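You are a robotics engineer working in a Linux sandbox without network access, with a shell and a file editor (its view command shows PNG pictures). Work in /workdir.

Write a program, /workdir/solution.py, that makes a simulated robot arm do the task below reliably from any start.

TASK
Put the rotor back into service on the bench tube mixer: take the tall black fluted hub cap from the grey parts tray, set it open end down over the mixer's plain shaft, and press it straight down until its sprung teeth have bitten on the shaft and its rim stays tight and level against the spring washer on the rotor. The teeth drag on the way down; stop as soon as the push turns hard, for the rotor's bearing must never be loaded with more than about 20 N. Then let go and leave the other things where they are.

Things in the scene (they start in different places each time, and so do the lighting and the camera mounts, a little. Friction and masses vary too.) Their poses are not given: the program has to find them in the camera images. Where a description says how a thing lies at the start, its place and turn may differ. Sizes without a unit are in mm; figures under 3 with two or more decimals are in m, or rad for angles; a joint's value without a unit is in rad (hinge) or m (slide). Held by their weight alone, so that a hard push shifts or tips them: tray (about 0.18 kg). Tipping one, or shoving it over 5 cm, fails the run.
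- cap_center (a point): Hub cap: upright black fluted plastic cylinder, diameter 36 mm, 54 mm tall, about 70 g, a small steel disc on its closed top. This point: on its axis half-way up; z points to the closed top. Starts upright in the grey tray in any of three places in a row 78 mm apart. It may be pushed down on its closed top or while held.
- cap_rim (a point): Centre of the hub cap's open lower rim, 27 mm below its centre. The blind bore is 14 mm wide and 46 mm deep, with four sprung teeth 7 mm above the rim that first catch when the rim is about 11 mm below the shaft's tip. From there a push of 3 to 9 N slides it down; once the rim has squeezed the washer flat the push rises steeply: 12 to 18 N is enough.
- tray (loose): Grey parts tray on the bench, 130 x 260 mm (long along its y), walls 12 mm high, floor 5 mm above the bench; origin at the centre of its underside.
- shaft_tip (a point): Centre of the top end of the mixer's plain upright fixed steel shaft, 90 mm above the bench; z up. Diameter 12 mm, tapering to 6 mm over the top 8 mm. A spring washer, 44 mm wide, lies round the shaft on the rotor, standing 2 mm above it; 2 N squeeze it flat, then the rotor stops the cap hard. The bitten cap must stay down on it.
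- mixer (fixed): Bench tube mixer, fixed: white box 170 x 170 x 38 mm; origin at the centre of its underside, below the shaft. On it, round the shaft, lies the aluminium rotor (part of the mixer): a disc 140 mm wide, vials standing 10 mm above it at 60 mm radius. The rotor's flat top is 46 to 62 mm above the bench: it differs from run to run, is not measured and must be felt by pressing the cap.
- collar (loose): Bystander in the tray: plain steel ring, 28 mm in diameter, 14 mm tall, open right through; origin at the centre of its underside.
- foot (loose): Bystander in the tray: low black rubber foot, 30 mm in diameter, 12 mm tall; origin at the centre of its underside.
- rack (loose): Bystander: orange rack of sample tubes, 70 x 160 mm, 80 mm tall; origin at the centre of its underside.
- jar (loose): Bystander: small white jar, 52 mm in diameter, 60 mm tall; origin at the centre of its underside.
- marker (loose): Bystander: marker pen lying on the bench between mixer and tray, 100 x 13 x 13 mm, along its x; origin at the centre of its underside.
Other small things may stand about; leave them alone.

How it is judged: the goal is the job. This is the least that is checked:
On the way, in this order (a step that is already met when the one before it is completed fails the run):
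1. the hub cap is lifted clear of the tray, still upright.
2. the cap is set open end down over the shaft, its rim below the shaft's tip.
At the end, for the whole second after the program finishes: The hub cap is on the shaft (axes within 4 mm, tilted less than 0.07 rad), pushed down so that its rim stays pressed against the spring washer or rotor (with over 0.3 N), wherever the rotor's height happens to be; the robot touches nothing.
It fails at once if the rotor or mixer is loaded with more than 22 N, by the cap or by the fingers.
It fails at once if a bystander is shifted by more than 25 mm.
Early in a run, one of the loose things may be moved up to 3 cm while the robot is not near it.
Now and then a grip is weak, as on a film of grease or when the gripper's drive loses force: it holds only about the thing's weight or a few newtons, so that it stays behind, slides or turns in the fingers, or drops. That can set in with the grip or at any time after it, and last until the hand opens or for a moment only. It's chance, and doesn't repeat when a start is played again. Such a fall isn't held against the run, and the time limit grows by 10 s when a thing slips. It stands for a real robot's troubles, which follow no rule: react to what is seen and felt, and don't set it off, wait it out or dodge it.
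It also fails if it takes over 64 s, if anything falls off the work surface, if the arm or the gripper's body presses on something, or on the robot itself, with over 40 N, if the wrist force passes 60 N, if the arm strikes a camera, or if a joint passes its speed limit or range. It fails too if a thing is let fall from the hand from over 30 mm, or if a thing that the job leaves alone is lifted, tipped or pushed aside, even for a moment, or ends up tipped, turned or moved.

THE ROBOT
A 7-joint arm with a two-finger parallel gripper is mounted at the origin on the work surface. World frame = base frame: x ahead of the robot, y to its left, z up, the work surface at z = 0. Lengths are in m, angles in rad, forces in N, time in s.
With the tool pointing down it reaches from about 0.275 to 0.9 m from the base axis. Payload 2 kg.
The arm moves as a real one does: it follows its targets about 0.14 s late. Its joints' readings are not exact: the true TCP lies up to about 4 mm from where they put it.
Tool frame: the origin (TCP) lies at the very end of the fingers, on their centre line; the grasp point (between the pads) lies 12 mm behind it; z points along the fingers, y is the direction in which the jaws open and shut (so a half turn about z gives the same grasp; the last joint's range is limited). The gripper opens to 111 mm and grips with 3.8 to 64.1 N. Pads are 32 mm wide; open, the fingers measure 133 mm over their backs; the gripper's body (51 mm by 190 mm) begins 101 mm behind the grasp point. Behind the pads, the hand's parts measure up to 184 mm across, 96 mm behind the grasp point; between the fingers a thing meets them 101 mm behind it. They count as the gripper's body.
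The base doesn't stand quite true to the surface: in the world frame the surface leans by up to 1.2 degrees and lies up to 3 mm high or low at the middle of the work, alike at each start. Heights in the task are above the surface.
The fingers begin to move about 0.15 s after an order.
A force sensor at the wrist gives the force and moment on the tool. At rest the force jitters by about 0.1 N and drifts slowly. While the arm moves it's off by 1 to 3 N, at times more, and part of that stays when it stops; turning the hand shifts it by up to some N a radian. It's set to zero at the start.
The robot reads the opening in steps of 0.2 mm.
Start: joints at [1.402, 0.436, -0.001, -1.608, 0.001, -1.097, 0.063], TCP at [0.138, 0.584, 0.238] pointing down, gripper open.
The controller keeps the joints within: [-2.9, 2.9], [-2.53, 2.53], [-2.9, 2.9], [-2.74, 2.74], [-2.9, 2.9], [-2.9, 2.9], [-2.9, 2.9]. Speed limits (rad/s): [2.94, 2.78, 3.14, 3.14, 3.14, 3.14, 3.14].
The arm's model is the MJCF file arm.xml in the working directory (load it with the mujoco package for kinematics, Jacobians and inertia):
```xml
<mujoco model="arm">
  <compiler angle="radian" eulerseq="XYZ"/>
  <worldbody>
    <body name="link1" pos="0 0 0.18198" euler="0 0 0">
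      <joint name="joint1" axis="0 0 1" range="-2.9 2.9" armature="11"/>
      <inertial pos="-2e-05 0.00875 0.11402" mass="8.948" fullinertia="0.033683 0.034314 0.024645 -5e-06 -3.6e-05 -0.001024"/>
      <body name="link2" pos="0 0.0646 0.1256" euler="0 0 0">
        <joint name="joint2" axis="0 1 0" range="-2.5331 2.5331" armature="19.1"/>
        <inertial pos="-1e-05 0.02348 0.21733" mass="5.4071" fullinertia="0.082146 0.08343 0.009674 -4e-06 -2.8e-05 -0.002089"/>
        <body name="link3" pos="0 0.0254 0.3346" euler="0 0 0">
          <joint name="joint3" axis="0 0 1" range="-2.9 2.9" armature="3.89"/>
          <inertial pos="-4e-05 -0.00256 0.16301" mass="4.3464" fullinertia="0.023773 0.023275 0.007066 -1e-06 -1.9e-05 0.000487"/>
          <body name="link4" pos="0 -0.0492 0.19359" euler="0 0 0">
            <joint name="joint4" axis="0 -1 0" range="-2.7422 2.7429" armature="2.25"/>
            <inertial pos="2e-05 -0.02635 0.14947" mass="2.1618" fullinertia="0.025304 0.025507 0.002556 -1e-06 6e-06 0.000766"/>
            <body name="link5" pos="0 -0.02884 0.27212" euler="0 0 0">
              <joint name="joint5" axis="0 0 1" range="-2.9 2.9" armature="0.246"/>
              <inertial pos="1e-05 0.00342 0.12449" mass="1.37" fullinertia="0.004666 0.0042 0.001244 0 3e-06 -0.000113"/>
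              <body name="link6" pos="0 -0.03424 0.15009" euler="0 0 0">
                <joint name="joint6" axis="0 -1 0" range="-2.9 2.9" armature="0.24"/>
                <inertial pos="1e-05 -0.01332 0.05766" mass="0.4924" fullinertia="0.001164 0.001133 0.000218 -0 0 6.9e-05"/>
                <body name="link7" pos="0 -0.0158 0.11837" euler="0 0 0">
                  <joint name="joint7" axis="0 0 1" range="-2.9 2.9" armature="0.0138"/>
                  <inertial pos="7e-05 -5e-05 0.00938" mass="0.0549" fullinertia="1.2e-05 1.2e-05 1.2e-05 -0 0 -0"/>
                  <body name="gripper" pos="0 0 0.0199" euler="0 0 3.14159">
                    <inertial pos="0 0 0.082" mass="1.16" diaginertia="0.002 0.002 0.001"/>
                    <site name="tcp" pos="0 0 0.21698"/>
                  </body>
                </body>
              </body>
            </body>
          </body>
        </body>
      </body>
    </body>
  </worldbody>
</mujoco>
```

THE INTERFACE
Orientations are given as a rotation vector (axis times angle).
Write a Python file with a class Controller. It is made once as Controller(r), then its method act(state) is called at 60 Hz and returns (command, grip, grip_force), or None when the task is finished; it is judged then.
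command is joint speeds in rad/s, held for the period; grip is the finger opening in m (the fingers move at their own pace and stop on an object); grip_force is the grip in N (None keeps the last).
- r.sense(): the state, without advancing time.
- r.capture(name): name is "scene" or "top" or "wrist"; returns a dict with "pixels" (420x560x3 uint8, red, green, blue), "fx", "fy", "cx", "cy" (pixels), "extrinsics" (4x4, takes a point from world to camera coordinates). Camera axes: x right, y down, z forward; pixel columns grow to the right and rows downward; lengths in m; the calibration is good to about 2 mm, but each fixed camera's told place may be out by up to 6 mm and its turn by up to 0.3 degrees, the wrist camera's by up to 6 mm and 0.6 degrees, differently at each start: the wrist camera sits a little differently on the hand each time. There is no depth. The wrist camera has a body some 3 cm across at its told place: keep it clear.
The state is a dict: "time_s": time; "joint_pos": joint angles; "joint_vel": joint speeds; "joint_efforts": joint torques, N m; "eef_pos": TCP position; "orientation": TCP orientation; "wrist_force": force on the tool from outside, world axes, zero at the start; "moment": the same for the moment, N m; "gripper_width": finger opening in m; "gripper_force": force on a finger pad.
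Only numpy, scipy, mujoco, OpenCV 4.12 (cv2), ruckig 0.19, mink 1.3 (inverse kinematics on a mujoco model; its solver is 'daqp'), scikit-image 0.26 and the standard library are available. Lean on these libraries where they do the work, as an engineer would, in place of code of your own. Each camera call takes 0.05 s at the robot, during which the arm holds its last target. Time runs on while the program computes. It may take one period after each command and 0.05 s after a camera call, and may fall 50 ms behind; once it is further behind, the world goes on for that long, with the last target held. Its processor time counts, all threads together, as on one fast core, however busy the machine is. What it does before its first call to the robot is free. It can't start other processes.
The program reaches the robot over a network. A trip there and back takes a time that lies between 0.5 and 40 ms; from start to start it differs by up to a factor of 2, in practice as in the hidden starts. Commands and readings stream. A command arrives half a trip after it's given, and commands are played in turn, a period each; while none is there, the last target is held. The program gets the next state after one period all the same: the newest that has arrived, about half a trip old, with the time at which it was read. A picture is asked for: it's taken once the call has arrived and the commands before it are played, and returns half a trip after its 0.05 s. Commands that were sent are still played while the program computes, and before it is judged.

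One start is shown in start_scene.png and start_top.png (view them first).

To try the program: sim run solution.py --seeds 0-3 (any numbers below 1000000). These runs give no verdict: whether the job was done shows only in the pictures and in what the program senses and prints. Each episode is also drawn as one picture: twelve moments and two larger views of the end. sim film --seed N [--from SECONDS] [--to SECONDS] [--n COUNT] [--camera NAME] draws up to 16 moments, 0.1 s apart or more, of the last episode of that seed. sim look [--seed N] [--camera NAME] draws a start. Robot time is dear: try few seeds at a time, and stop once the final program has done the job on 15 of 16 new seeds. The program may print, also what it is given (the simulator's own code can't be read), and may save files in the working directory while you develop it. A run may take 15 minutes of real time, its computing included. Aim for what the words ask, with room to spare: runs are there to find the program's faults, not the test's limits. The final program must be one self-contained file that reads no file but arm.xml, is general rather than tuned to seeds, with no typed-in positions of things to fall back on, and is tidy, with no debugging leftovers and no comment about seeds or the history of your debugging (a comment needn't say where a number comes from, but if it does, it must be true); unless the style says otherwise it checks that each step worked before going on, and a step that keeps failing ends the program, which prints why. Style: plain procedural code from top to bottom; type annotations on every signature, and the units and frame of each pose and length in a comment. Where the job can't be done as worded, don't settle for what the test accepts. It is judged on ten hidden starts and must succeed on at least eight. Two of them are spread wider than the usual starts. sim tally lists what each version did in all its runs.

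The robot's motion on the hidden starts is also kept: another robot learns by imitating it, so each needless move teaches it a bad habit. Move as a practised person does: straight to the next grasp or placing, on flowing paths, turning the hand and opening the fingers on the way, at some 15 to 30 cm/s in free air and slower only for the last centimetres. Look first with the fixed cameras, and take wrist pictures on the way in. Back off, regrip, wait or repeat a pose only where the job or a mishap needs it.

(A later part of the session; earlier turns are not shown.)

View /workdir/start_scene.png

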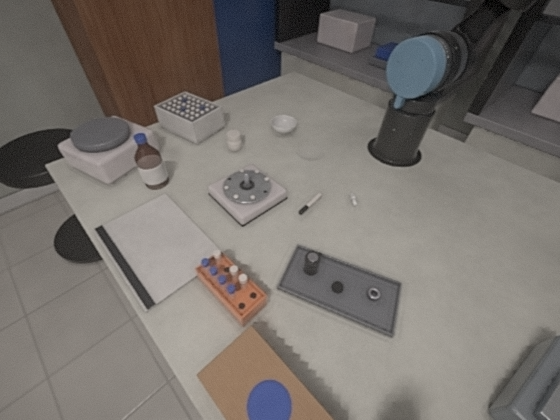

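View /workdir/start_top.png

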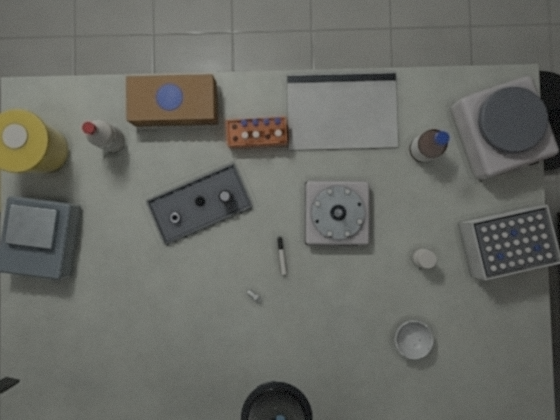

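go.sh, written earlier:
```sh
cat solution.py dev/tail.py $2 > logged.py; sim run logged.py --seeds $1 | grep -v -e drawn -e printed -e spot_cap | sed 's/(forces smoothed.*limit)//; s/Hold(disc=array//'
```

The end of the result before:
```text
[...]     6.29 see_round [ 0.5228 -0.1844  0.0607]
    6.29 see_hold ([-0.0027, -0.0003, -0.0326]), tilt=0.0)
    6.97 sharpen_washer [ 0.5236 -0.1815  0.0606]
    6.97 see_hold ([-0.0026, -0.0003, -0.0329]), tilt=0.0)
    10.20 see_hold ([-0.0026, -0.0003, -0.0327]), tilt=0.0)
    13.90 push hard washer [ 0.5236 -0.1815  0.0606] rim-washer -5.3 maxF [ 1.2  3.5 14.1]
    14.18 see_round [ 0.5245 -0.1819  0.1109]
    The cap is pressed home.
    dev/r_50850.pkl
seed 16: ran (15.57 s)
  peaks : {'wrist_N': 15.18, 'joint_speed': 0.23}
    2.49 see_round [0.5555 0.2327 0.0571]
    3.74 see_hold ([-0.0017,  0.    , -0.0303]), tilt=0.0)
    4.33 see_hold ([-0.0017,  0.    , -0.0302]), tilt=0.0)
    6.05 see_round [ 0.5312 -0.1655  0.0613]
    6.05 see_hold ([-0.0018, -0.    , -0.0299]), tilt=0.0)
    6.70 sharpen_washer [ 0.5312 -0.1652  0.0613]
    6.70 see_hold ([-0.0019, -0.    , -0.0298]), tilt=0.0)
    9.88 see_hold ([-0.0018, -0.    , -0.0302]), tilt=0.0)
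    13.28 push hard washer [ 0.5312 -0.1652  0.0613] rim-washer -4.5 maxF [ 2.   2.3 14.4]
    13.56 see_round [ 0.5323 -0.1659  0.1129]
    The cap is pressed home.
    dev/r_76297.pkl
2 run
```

```bash
cd /workdir; python - <<'E'
import pickle
log,_=pickle.load(open('dev/r_25420.pkl','rb'))
for l in log[::15]:
    if 7<l['time_s']:print('%.2f'%l['time_s'],(l['eef_pos']*1e3).round(1),l['wrist_force'].round(1),l['gripper_width'],round(l['gripper_force'],1))
E
mk(){ cat > dev/f_$1.py <<E
def fault(m,st,o):
    t=st['time_s'];p=st['eef_pos']
    if 'g' not in m and st['gripper_force']>20: m['g']=t;m['p']=p
    if 'g' not in m or 'done' in m: return o
    if o[1]>.05: m['done']=1;return o
    if 'on' not in m and ($2): m['on']=t
    if 'on' in m and t-m['on']<$3: return o[0],$4,$5
    return o
E
}
mk stay "t-m['g']>.1" 0.55 0.0375 4.0
mk push "t-m['g']>4 and p[2]<.103" 9 0.0365 3.8
mk weak "t-m['g']>1" 30 0.0 3.8
mk drop "m['p'][1]-p[1]>.12" 0.2 0.039 4.0
sh dev/go.sh 22 dev/f_stay.py; sh dev/go.sh 23 dev/f_push.py; sh dev/go.sh 24 dev/f_weak.py; sh dev/go.sh 25 dev/f_drop.py
```

```text
7.17 [ 513.9 -299.3  124.8] [ 0.5 -0.1 -1.1] 0.034933 23.9
7.42 [ 513.9 -299.3  123.2] [ 0.5  0.1 -0.7] 0.034933 23.9
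7.67 [ 513.5 -299.1  119.8] [ 0.4  0.  -0.9] 0.034933 23.9
7.92 [ 513.5 -299.1  117.2] [ 0.4 -0.2 -0.6] 0.034933 23.9
8.17 [ 513.5 -299.1  114.7] [ 0.3  0.3 -0.5] 0.034933 23.9
8.42 [ 513.5 -299.1  112.2] [ 0.2  0.2 -0.7] 0.034933 23.9
8.67 [ 513.5 -299.1  109.7] [ 0.3 -0.1 -0.4] 0.034933 23.9
8.92 [ 513.5 -299.1  107.2] [ 0.1  0.  -1. ] 0.034933 23.9
9.17 [ 513.5 -299.1  104.7] [ 0.5  0.2 -0.9] 0.034933 23.9
9.42 [ 513.3 -299.   102. ] [-0.1  0.1 -0.4] 0.034933 23.9
9.67 [ 513.3 -299.1   99. ] [-0.2  0.5 -0.4] 0.034933 23.9
9.92 [ 513.9 -299.4   96.4] [-0.2 -0.6  2.3] 0.034933 23.9
10.22 [ 513.6 -299.3   92.6] [0.5 0.  2.8] 0.03474 40.0
10.47 [ 513.5 -299.2   90.3] [ 0.9 -0.8  0.7] 0.03474 40.0
10.72 [ 513.4 -299.2   88. ] [ 0.7 -0.6 -0.2] 0.03474 40.0
10.97 [ 513.2 -299.1   86.6] [ 0.5 -0.3 -0.2] 0.03474 40.0
11.22 [ 513.5 -299.2   85.6] [ 0.6 -0.4 -0.7] 0.03474 40.0
11.47 [ 513.5 -299.2   84.7] [ 0.8 -0.5 -0.2] 0.03474 40.0
11.72 [ 513.5 -299.2   83.9] [ 0.6 -0.4 -0.3] 0.03474 40.0
11.97 [ 513.5 -299.2   83.2] [ 0.9 -0.4  0.1] 0.03474 40.0
12.22 [ 513.4 -299.2   82.4] [ 0.9 -0.7 -0.4] 0.03474 40.0
12.47 [ 513.5 -299.2   81.7] [ 0.5 -0.7 -0.5] 0.03474 40.0
12.72 [ 513.4 -299.2   80.9] [ 0.9 -0.4 -0.4] 0.03474 40.0
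12.97 [ 513.4 -299.2   80.2] [ 1.  -0.3 -0.1] 0.03474 40.0
13.22 [ 513.4 -299.2   79.4] [ 0.4 -0.6 -0.3] 0.03474 40.0
13.47 [ 513.4 -299.2   78.6] [ 0.9 -0.6 -0.5] 0.03474 40.0
13.72 [ 513.4 -299.2   77.9] [ 0.5 -0.2  0.6] 0.03474 40.0
13.97 [ 513.4 -299.2   77.2] [ 0.1 -0.3  1.4] 0.03474 40.0
14.22 [ 513.4 -299.2   76.5] [ 0.1 -0.1  1.4] 0.03474 40.0
14.47 [ 513.4 -299.2   76.2] [-1.3  1.   9.6] 0.03474 40.0
14.72 [ 513.4 -299.2   76.2] [-2.4  2.2 14.1] 0.03474 40.0
15.02 [ 513.2 -299.    74.5] [ 0.4 -0.  -0.2] 0.06948 0.0
15.27 [ 511.2 -298.    82.8] [ 0.   0.5 -2. ] 0.070059 0.0
15.52 [ 514.  -299.4  127.4] [ 0.6 -0.2  0.1] 0.070059 0.0
seed 22: ran (18.42 s)
  peaks : {'wrist_N': 13.77, 'joint_speed': 0.22}
    2.58 see_round [0.5945 0.2504 0.0558]
    3.84 see_hold ([ 0.0001, -0.0003, -0.0346]), tilt=0.0)
    4.44 see_hold ([0.0002, 0.0005, 0.0153]), tilt=0.0)
    The cap slipped as it was lifted.
    5.83 see_round None
    5.83 see_round [0.5946 0.2506 0.057 ]
    6.38 see_round [0.5945 0.2507 0.0559]
    7.62 see_hold ([ 0.0001, -0.0003, -0.0348]), tilt=0.0)
    8.20 see_hold ([ 0.    , -0.0003, -0.0346]), tilt=0.0)
    10.12 see_round [ 0.5799 -0.207   0.0607]
    10.12 see_hold ([ 0.0003, -0.0003, -0.0352]), tilt=0.0)
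    10.80 sharpen_washer [ 0.5799 -0.2071  0.0607]
    10.80 see_hold ([ 0.    , -0.0003, -0.0344]), tilt=0.0)
    13.90 see_hold ([ 0.0001, -0.0002, -0.0344]), tilt=0.0)
    16.12 push hard washer [ 0.5799 -0.2071  0.0607] rim-washer -0.7 maxF [ 1.7  1.7 13.1]
    16.40 see_round [ 0.5806 -0.2073  0.1143]
    The cap is pressed home.
    dev/r_36111.pkl
1 run
seed 23: ran (25.83 s)
  peaks : {'wrist_N': 17.48, 'joint_speed': 0.29}
    2.56 see_round [0.6181 0.3081 0.0521]
    3.84 see_hold ([-0.0009, -0.0001, -0.0334]), tilt=0.0)
    4.46 see_hold ([-0.0009, -0.0001, -0.0333]), tilt=0.0)
    6.54 see_round [ 0.4443 -0.1626  0.0516]
    6.54 see_hold ([-0.0003, -0.0003, -0.0348]), tilt=0.0)
    7.24 sharpen_washer [ 0.4443 -0.1624  0.0516]
    7.24 see_hold ([-0.0003, -0.0003, -0.035 ]), tilt=0.0)
    10.44 see_hold ([ 0.0005, -0.0002, -0.0352]), tilt=0.0)
    16.00 push slipped washer [ 0.4443 -0.1624  0.0516] rim-washer -9.2 maxF [1.1 1.5 6.4]
    The cap slipped during the push.
    17.23 see_round [ 0.4456 -0.1632  0.1042]
    23.45 push hard washer [ 0.4443 -0.1624  0.0516] rim-washer -0.5 maxF [ 1.8  1.8 15.7]
    24.48 see_round [ 0.4456 -0.1631  0.1035]
    The cap is pressed home.
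    dev/r_39744.pkl
1 run
seed 24: ran (25.62 s)
  peaks : {'wrist_N': 16.42, 'joint_speed': 0.22}
    2.67 see_round [0.4528 0.0713 0.0598]
    3.91 see_hold ([-0.0004, -0.0005, -0.0319]), tilt=0.0)
    4.47 see_hold ([-0.0003, -0.0005, -0.0322]), tilt=0.0)
    5.92 see_round [ 0.5127 -0.2612  0.0484]
    5.92 see_hold ([-0.0007, -0.0006, -0.0313]), tilt=0.0)
    6.62 sharpen_washer [ 0.5125 -0.2609  0.0484]
    6.62 see_hold ([-0.0008, -0.0006, -0.0312]), tilt=0.0)
    9.78 see_hold ([-0.0008, -0.0006, -0.0312]), tilt=0.0)
    15.78 push slipped washer [ 0.5125 -0.2609  0.0484] rim-washer -9.2 maxF [1.7 1.9 9.6]
    The cap slipped during the push.
    17.03 see_round [ 0.513  -0.2614  0.1018]
    23.23 push hard washer [ 0.5125 -0.2609  0.0484] rim-washer 0.9 maxF [ 1.8  2.  14. ]
    24.27 see_round [ 0.5132 -0.2615  0.102 ]
    The cap is pressed home.
    dev/r_51463.pkl
1 run
seed 25: ran (37.53 s, 0.08 s of it while the program computed)
  peaks : {'wrist_N': 21.48, 'joint_speed': 0.64}
    2.51 see_round [0.5923 0.2747 0.0535]
    3.79 see_hold ([-0.001 , -0.0001, -0.0329]), tilt=0.0)
    4.39 see_hold ([-0.001 , -0.0002, -0.0328]), tilt=0.0)
    The cap fell from the fingers.
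    7.06 see_round None
    7.06 see_round None
    10.48 spot_fallen_cap [ 0.683 -0.063  0.018]
    13.87 see_round None
    The cap has toppled.
    13.87 see_lying_cap (array([ 0.692, -0.066,  0.018]), 2.5132741228718345)
    15.12 see_round None
    15.12 top_faces_camera False
    23.50 see_round [0.5863 0.2772 0.053 ]
    24.20 see_round [0.5856 0.2772 0.0532]
    25.38 see_hold ([-0.0005, -0.0002, -0.0336]), tilt=0.0)
    25.99 see_hold ([-0.0005, -0.0002, -0.0336]), tilt=0.0)
    28.31 see_round [ 0.5124 -0.2894  0.0613]
    28.31 see_hold ([-0.0001, -0.0003, -0.0349]), tilt=0.0)
    28.99 sharpen_washer [ 0.5124 -0.2894  0.0613]
    28.99 see_hold ([-0.0001, -0.0004, -0.0348]), tilt=0.0)
    32.16 see_hold ([-0.0001, -0.0003, -0.0348]), tilt=0.0)
    35.12 push hard washer [ 0.5124 -0.2894  0.0613] rim-washer -3.1 maxF [ 0.9  2.6 14.4]
    35.41 see_round [ 0.5132 -0.2897  0.1131]
    The cap is pressed home.
    dev/r_51123.pkl
1 run
```

```bash
cd /workdir; sim film --seed 25 --from 13 --to 25 --n 16; cp $(ls -t pics/* | head -1) dev/z2.png; python dev/sheet.py dev/r_51123.pkl
```

View /workdir/dev/z2.png

View /workdir/dev/z.png

```text
picture: /workdir/pics/part_0_25.png
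```

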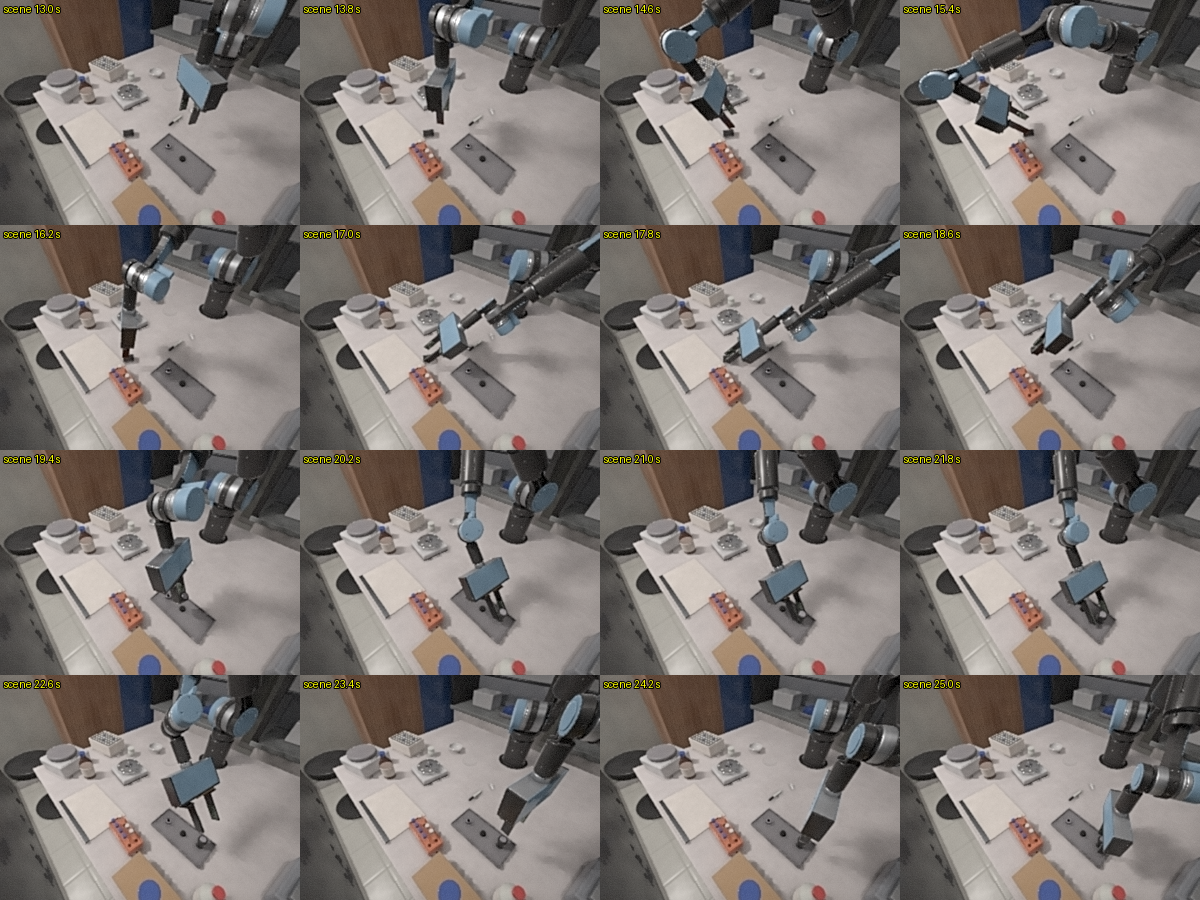

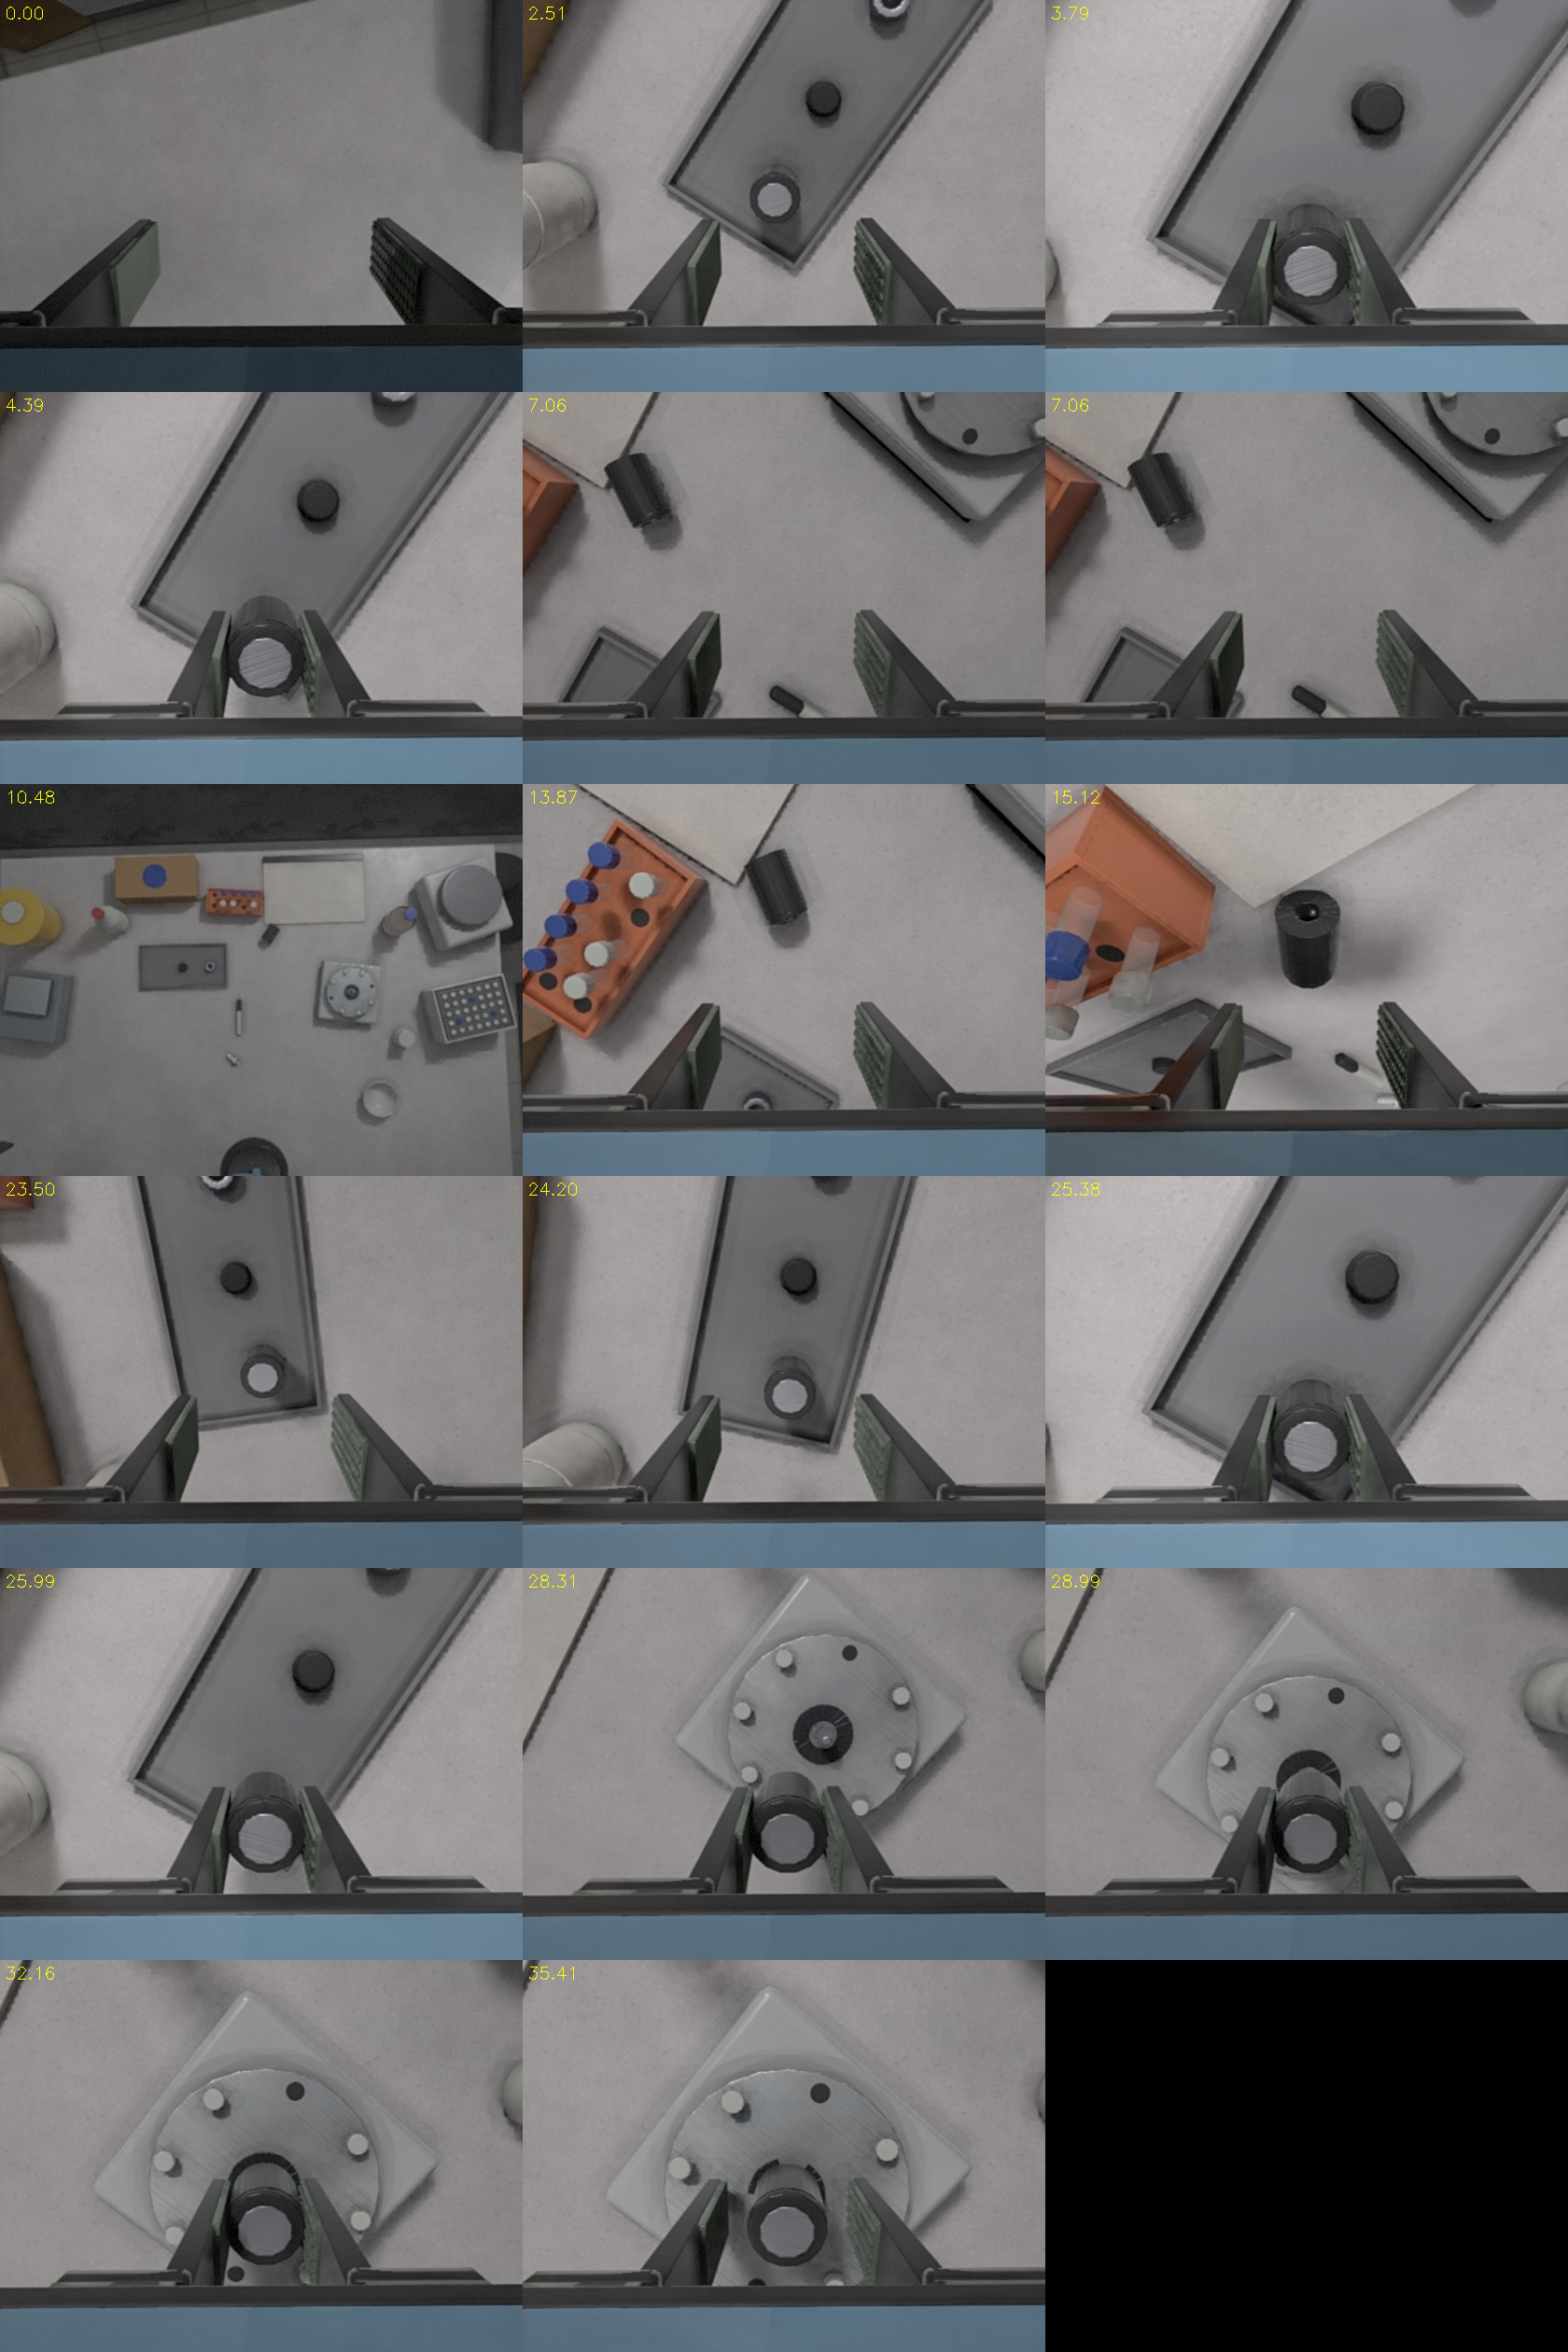

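```bash
cd /workdir; PYTHONPATH=dev python - <<'E'
from ed import *
between("def push_on_top","    outcome = yield from push_down(arm, washer, -CAP",'''def push_on_top(arm: Arm, disc: Array, washer: Array) -> Generator[Command, dict, bool]:
    """Push the cap down by its disc with shut fingertips; True if the push turned hard.

    disc and washer are in m, world. The hand starts above the cap.
    """
    arm.opening = 0.0
    start = make_pose(at_height(washer, disc[2] + 0.008), ordered_pose(arm)[3])  # m, rad, world
    yield from move(arm, start, NEAR_SPEED)
    yield from halt(arm, 3 * SETTLE_TIME)
''')
rep('''        if hard and is_seated(disc, washer):
            break
        hard = yield from push_on_top(arm, washer)''','''        if disc is None or (hard and is_seated(disc, washer)):
            break
        hard = yield from push_on_top(arm, disc, washer)''')
rep("at_height(centre, 0.08)","at_height(centre, 0.1)")
rep("at_height(grasp, 0.07), blend=0.005","at_height(grasp, 0.1), blend=0.005")
rep("share < 0.6","share < 0.5")
E
mk(){ cat > dev/f_$1.py <<E
def fault(m,st,o):
    t=st['time_s'];p=st['eef_pos']
    if 'g' not in m and st['gripper_force']>20: m['g']=t;m['p']=p
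    if 'g' not in m or 'done' in m: return o
    if o[1]>.05: m['done']=1;return o
    if 'on' not in m and ($2): m['on']=t
    if 'on' in m and t-m['on']<$3: return o[0],$4,$5
    return o
_sc=spot_cap
def spot_cap(*a):
    d=_sc(*a);h=$6;return d+$7*np.array([np.cos(h),np.sin(h),0])
E
}
mk slide "m['p'][1]-p[1]>.1" 0.06 0.0365 4.0 0.7 0.032
mk entry "t-m['g']>2.5 and p[2]<.118" 0.3 0.038 4.0 2.3 0.032
mk drop "m['p'][1]-p[1]>.04" 0.2 0.039 4.0 0 0
mk lift "t-m['g']>.3" 0.06 0.0365 4.0 -2.3 0.032
sh dev/go.sh 26 dev/f_slide.py; sh dev/go.sh 27 dev/f_entry.py; sh dev/go.sh 28-29 dev/f_drop.py; sh dev/go.sh 30 dev/f_lift.py
```

```text
seed 26: ran (18.57 s)
  peaks : {'wrist_N': 15.66, 'joint_speed': 0.2}
    2.76 see_round [0.5689 0.1202 0.0564]
    4.14 see_hold ([-0.002 , -0.0001, -0.034 ]), tilt=0.0)
    4.72 see_hold ([-0.002 , -0.0001, -0.0341]), tilt=0.0)
    6.26 see_round [ 0.5036 -0.2302  0.0503]
    6.26 see_hold ([-0.003 ,  0.0003, -0.0205]), tilt=0.0)
    6.83 sharpen_washer [ 0.5042 -0.2268  0.0503]
    6.83 see_hold ([-0.0029,  0.0002, -0.0194]), tilt=0.0)
    9.91 see_hold ([-0.0027,  0.0003, -0.025 ]), tilt=0.0)
    10.05 push slipped washer [ 0.5042 -0.2268  0.0503] rim-washer 20.1 maxF [0.6 0.5 1.8]
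    The cap slipped during the push.
    11.12 see_round [ 0.5047 -0.2271  0.1322]
    16.18 push hard washer [ 0.5042 -0.2268  0.0503] rim-washer 0.3 maxF [ 2.2  1.4 14.1]
    17.22 see_round [ 0.5045 -0.2264  0.1027]
    The cap is pressed home.
    dev/r_54501.pkl
1 run
seed 27: ran (17.4 s)
  peaks : {'wrist_N': 14.88, 'joint_speed': 0.23}
    2.13 see_round [0.4822 0.2479 0.0576]
    3.52 see_hold ([-0.0011, -0.0001, -0.031 ]), tilt=0.0)
    4.11 see_hold ([-0.0011, -0.0001, -0.031 ]), tilt=0.0)
    6.03 see_round [ 0.6122 -0.1874  0.0474]
    6.03 see_hold ([-0.0006, -0.0003, -0.0323]), tilt=0.0)
    6.69 sharpen_washer [ 0.6121 -0.1874  0.0474]
    6.69 see_hold ([-0.0008, -0.0003, -0.0319]), tilt=0.0)
    9.84 see_hold ([-0.0011, -0.0001, -0.015 ]), tilt=0.0)
    9.97 push slipped washer [ 0.6121 -0.1874  0.0474] rim-washer 23.2 maxF [0.5 0.8 3.3]
    The cap slipped during the push.
    11.11 see_round [ 0.6125 -0.1879  0.1085]
    15.00 push hard washer [ 0.6121 -0.1874  0.0474] rim-washer -0.8 maxF [ 1.6  2.  13.5]
    16.05 see_round [ 0.6133 -0.1886  0.1003]
    The cap is pressed home.
    dev/r_39490.pkl
1 run
seed 28: ran (53.94 s, 0.1 s of it while the program computed)
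  peaks : {'wrist_N': 35.99, 'joint_speed': 0.75}
    2.26 see_round [0.4946 0.2455 0.0577]
    3.51 see_hold ([-0.0011, -0.0001, -0.0308]), tilt=0.0)
    4.09 see_hold ([-0.0011, -0.0001, -0.0309]), tilt=0.0)
    The cap fell from the fingers.
    6.46 see_round None
    6.46 see_round None
    9.67 spot_fallen_cap [0.428 0.18  0.018]
    11.85 see_round None
    The cap has toppled.
    11.85 see_lying_cap (array([0.4505, 0.168 , 0.018 ]), 0.6283185307179586)
    13.53 see_round None
    13.53 top_faces_camera False
    The fingers did not close on the lying cap.
    19.06 see_round None
    21.52 spot_fallen_cap [0.431 0.174 0.018]
    23.73 see_round None
    The cap has toppled.
    23.73 see_lying_cap (array([0.4535, 0.168 , 0.018 ]), 1.3962634015954636)
    25.96 see_round None
    25.96 top_faces_camera False
    The fingers did not close on the lying cap.
    30.20 see_round None
    32.63 spot_fallen_cap [0.425 0.165 0.018]
    34.85 see_round None
    The cap has toppled.
    34.85 see_lying_cap (array([0.434, 0.123, 0.018]), 1.3962634015954636)
    37.08 see_round None
    37.08 top_faces_camera False
    The fingers did not close on the lying cap.
    41.32 see_round None
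    43.88 spot_fallen_cap [0.425 0.168 0.018]
    46.08 see_round None
    The cap has toppled.
    46.08 see_lying_cap (array([0.4325, 0.126 , 0.018 ]), 1.3962634015954636)
    48.31 see_round None
    48.31 top_faces_camera False
    The fingers did not close on the lying cap.
    Giving up: the cap cannot be stood up again.
    dev/r_78187.pkl
seed 29: ran (56.8 s, 0.07 s of it while the program computed)
  peaks : {'wrist_N': 46.27, 'joint_speed': 0.7}
    2.01 see_round [0.3677 0.2603 0.0607]
    3.24 see_hold ([-0.0018, -0.0003, -0.0329]), tilt=0.0)
    3.81 see_hold ([-0.0017, -0.0004, -0.0331]), tilt=0.0)
    The cap fell from the fingers.
    6.19 see_round None
    6.19 see_round None
    9.22 spot_fallen_cap [0.377 0.15  0.018]
    11.42 see_round None
    The cap has toppled.
    11.42 see_lying_cap (array([0.401 , 0.1995, 0.018 ]), 1.9547687622336491)
    13.97 see_round None
    13.97 top_faces_camera False
    The fingers did not close on the lying cap.
    18.21 see_round None
    20.44 spot_fallen_cap [0.383 0.135 0.018]
    22.71 see_round None
    The cap has toppled.
    22.71 see_lying_cap (array([0.3935, 0.141 , 0.018 ]), 1.53588974175501)
    24.96 see_round None
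    24.96 top_faces_camera False
    The fingers did not close on the lying cap.
    29.20 see_round None
    31.62 spot_fallen_cap [0.383 0.138 0.018]
    33.87 see_round None
    The cap has toppled.
    33.87 see_lying_cap (array([0.3875, 0.1425, 0.018 ]), 1.2566370614359172)
    35.92 see_round [-0.0104  0.0001  0.0017]
    35.92 top_faces_camera True
    42.88 see_round [0.3713 0.255  0.0608]
    44.74 see_round [0.3705 0.2562 0.0599]
    45.89 see_hold ([-0.0004, -0.0003, -0.0337]), tilt=0.0)
    46.46 see_hold ([-0.0006, -0.0003, -0.0332]), tilt=0.0)
    48.42 see_round [ 0.4756 -0.2036  0.0533]
    48.42 see_hold ([-0.0005, -0.0003, -0.0332]), tilt=0.0)
    49.08 sharpen_washer [ 0.4751 -0.201   0.0533]
    49.08 see_hold ([-0.0006, -0.0003, -0.0333]), tilt=0.0)
    52.28 see_hold ([-0.0007, -0.0003, -0.0329]), tilt=0.0)
    54.43 push hard washer [ 0.4751 -0.201   0.0533] rim-washer 1.1 maxF [ 2.   1.5 14.4]
    54.72 see_round [ 0.4758 -0.2013  0.1084]
    The cap is pressed home.
    dev/r_66691.pkl
2 run
seed 30: ran (22.43 s)
  peaks : {'wrist_N': 18.16, 'joint_speed': 0.22}
    2.86 see_round [0.6088 0.13   0.0529]
    4.24 see_hold ([-0.0013, -0.    , -0.0348]), tilt=0.0)
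    4.84 see_hold ([-0.0016, -0.0002, -0.0242]), tilt=0.0)
    The cap slipped as it was lifted.
    5.28 see_hold ([-0.0016, -0.0002, -0.0242]), tilt=0.0)
    7.88 see_round None
    7.88 see_round [0.6084 0.1283 0.0561]
    8.43 see_round [0.6081 0.1286 0.053 ]
    9.71 see_hold ([-0.0008,  0.    , -0.0344]), tilt=0.0)
    10.31 see_hold ([-0.0008, -0.    , -0.0344]), tilt=0.0)
    11.79 see_round [ 0.4499 -0.1748  0.052 ]
    11.79 see_hold ([-0.0009, -0.0001, -0.0343]), tilt=0.0)
    12.47 sharpen_washer [ 0.4509 -0.1727  0.052 ]
    12.47 see_hold ([-0.0008, -0.0001, -0.0344]), tilt=0.0)
    15.68 see_hold ([-0.0009, -0.0001, -0.0343]), tilt=0.0)
    20.10 push hard washer [ 0.4509 -0.1727  0.052 ] rim-washer -5.5 maxF [ 2.1  2.6 16.3]
    20.38 see_round [ 0.4516 -0.173   0.1024]
    The cap is pressed home.
    dev/r_39643.pkl
1 run
```

```bash
cd /workdir; PYTHONPATH=dev:$PYTHONPATH python - <<'E'
from v import *
ims=[]
for n,ts in((78187,'9.67 11.85 13.53 23.73 25.96 34.85'),(66691,'9.22 11.42 22.71 24.96 33.87 35.92')):
    log,pics,V,w,c=load(n)
    ims+=[p['pixels'][...,::-1] for p in pics if p['tag'] in ts.split()]
    print([(round(l['time_s'],1),l['eef_pos'].round(3),l['wrist_force'].round(0)) for l in log[::12] if np.linalg.norm(l['wrist_force'])>18])
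cv2.imwrite('dev/z.png',np.vstack([np.hstack(ims[i:i+3]) for i in(0,3,6,9)]))
E
```

View /workdir/dev/z.png

```text
[(39.6, array([0.436, 0.136, 0.023]), array([ -1., -11.,  35.])), (50.8, array([0.434, 0.139, 0.023]), array([ -1., -11.,  36.]))]
[(16.2, array([0.392, 0.214, 0.046]), array([-7.,  2., 41.])), (37.2, array([0.384, 0.13 , 0.021]), array([-0.,  4., 18.])), (40.8, array([0.368, 0.262, 0.023]), array([ 2., -4., 19.]))]
```

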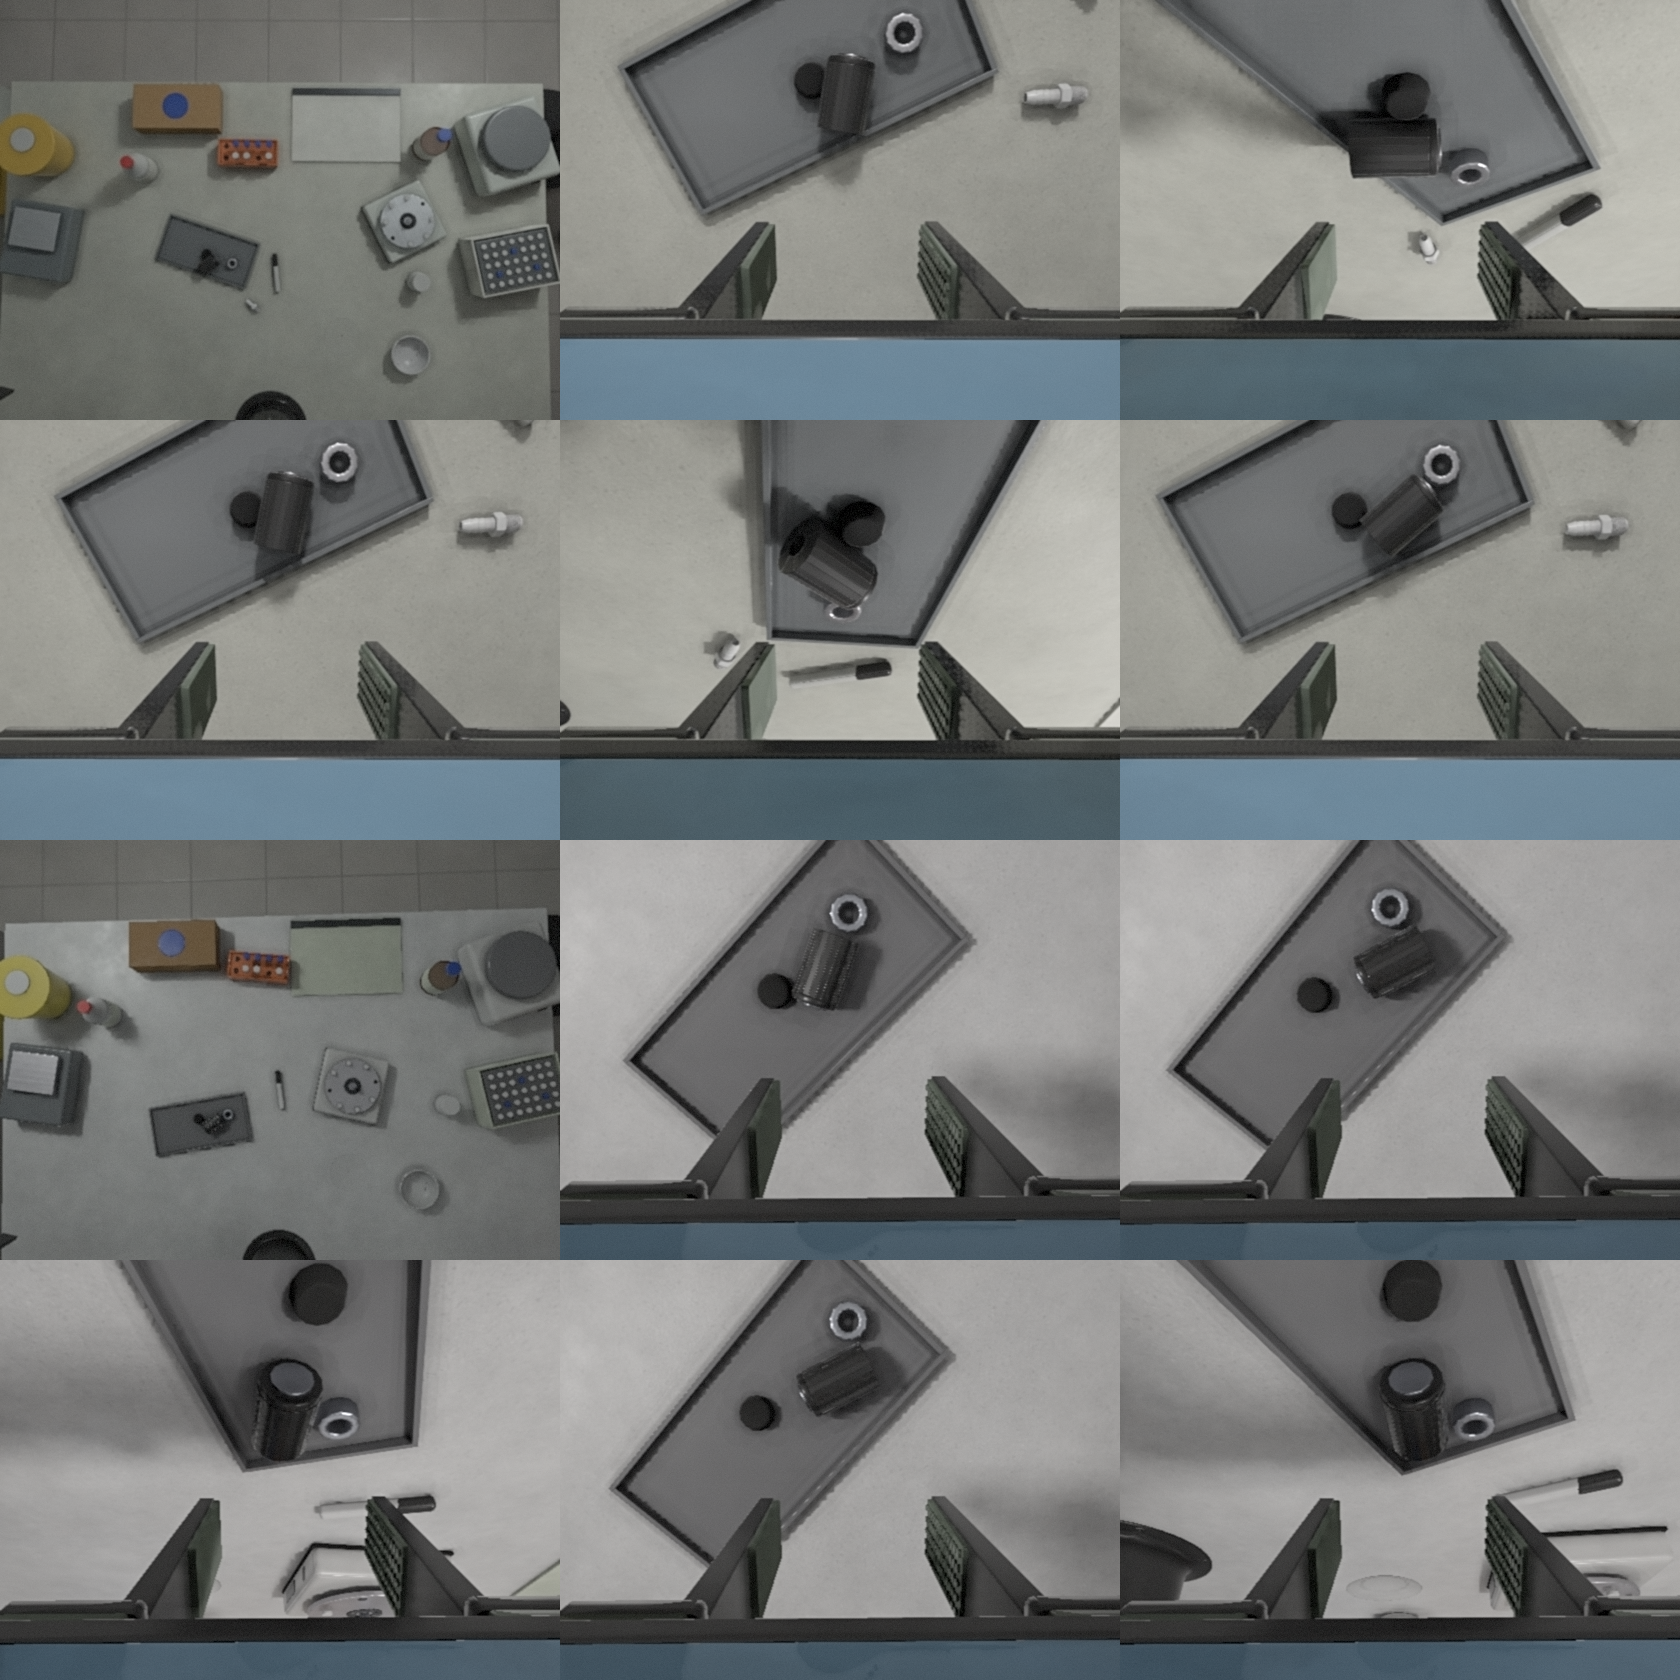

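```bash
cd /workdir; PYTHONPATH=dev python - <<'E'
from ed import *
between("def see_lying_cap","def top_faces",'''def see_lying_cap(view: View, guess: Array) -> tuple[Array, float]:
    """Centre [m, world] and axis heading [rad, world] of the cap lying near guess [m, world].

    It shows as a dark oblong with straight ends, and sides and flutes along its axis.
    """
    step = 0.001  # m
    grid = level_grid(guess, 0.065, 0.065, step)
    near = np.linalg.norm(grid - guess, axis=-1) < 0.03
    plan = plan_view(view, grid)
    slope_x, slope_y = np.gradient(plan)
    size = slope_x ** 2 + slope_y ** 2 + 0.04 ** 2
    x, y = kernel_axes(0.04, step)

    def mean_over(values: Array, cells: Array) -> Array:
        return cv2.filter2D(values, -1, np.float32(cells / cells.sum()))

    fits = []
    for heading in np.radians(np.arange(0, 180, 5)).tolist():
        cos, sin = float(np.cos(heading)), float(np.sin(heading))
        past_end = abs(x * cos + y * sin) - CAP_HEIGHT / 2  # m
        past_side = abs(y * cos - x * sin) - CAP_RADIUS  # m
        outside = np.maximum(past_end, past_side)  # m
        grain = ((slope_y * cos - slope_x * sin) ** 2 - (slope_x * cos + slope_y * sin) ** 2) / size
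        darker = mean_over(plan, (outside > 0) & (outside < 0.005)) - mean_over(plan, outside < 0)
        score = (darker + mean_over(grain, outside < 0)
                 + mean_over(grain, (abs(past_side) < 0.0015) & (past_end < 0))
                 - mean_over(grain, (abs(past_end) < 0.0015) & (past_side < 0)))
        fits.append((*best_point(near * score, grid), heading))
    score, centre, heading = max(fits, key=lambda fit: fit[0])
    if score < 0.8:
        raise JobFailed("the dropped cap is neither upright nor plainly lying on its side")
    return centre, heading


''')
rep("DISC_EDGES, 0.012, 0.005)","DISC_EDGES, 0.02, 0.007)")
rep("grid = bench_grid(CAP_RADIUS, step)","grid = bench_grid(CAP_RADIUS + TRAY_FLOOR_Z / 2, step)")
rep('''    yield from move(arm, at_height(grasp, 0.1), blend=0.005)
    if not (yield from lower(arm, grasp)) or not (yield from close_hand(arm)):''','''    arm.opening = 2 * CAP_RADIUS + 0.016
    yield from move(arm, at_height(grasp, 0.1), blend=0.005)
    yield from move(arm, at_height(grasp, 0.055), NEAR_SPEED)
    if not (yield from lower(arm, grasp, 0.02)) or not (yield from close_hand(arm)):''')
rep('''returns its disc [m, world]."""
    for _ in range(TRIES):
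''','''returns its disc [m, world]."""
    for tries_left in (2, 1, 0):
''')
rep('''        yield from move(arm, first.pose)
''','''        if not tries_left:
            break
        yield from move(arm, first.pose)
''')
E
PYTHONPATH=dev:$PYTHONPATH python - <<'E'
from v import *
ims=[]
for n in(78187,66691,51123):
    log,pics,V,w,c=load(n);T=lambda p:S.take_picture(arm({'top':p},0),'top')
    for i,p in enumerate(pics):
        if i and p['name']=='top':
            g=S.spot_fallen_cap(T(pics[0]),T(p));v=V(pics[i+1]);rec.clear();t=time.time();c,h=S.see_lying_cap(v,g);print(g,c,h,max(r[0] for r in rec),time.time()-t)
            im=pics[i+1]['pixels'][...,::-1].copy();q=S.transform(S.rigid(c,h*S.UP),np.array([[1,1,0],[1,-1,0],[-1,-1,0],[-1,1,0]])*[.027,.018,0])
            cv2.polylines(im,[S.project(v,q).astype(np.int32)],True,(0,255,255));ims.append(cv2.resize(im[20:220,180:380],None,fx=2,fy=2))
cv2.imwrite('dev/z.png',np.vstack([np.hstack(ims[i:i+4]) for i in(0,4)]))
E
```

View /workdir/dev/z.png

```text
[0.428 0.18  0.02 ] [0.437 0.17  0.02 ] 2.181661564992912 1.26 0.31234216690063477
[0.431 0.174 0.02 ] [0.441 0.164 0.02 ] 2.181661564992912 1.18 0.29608941078186035
[0.425 0.165 0.02 ] [0.435 0.157 0.02 ] 1.5707963267948966 1.16 0.3202190399169922
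[0.425 0.168 0.02 ] [0.434 0.158 0.02 ] 1.4835298641951802 1.2 0.3070693016052246
[0.377 0.15  0.02 ] [0.369 0.155 0.02 ] 2.181661564992912 1.38 0.29436278343200684
[0.386 0.135 0.02 ] [0.389 0.142 0.02 ] 1.3962634015954636 1.22 0.26862382888793945
[0.383 0.135 0.02 ] [0.389 0.141 0.02 ] 1.3962634015954636 1.23 0.2774968147277832
[ 0.683 -0.063  0.02 ] [ 0.692 -0.066  0.02 ] 2.530727415391778 2.13 0.2683556079864502
```

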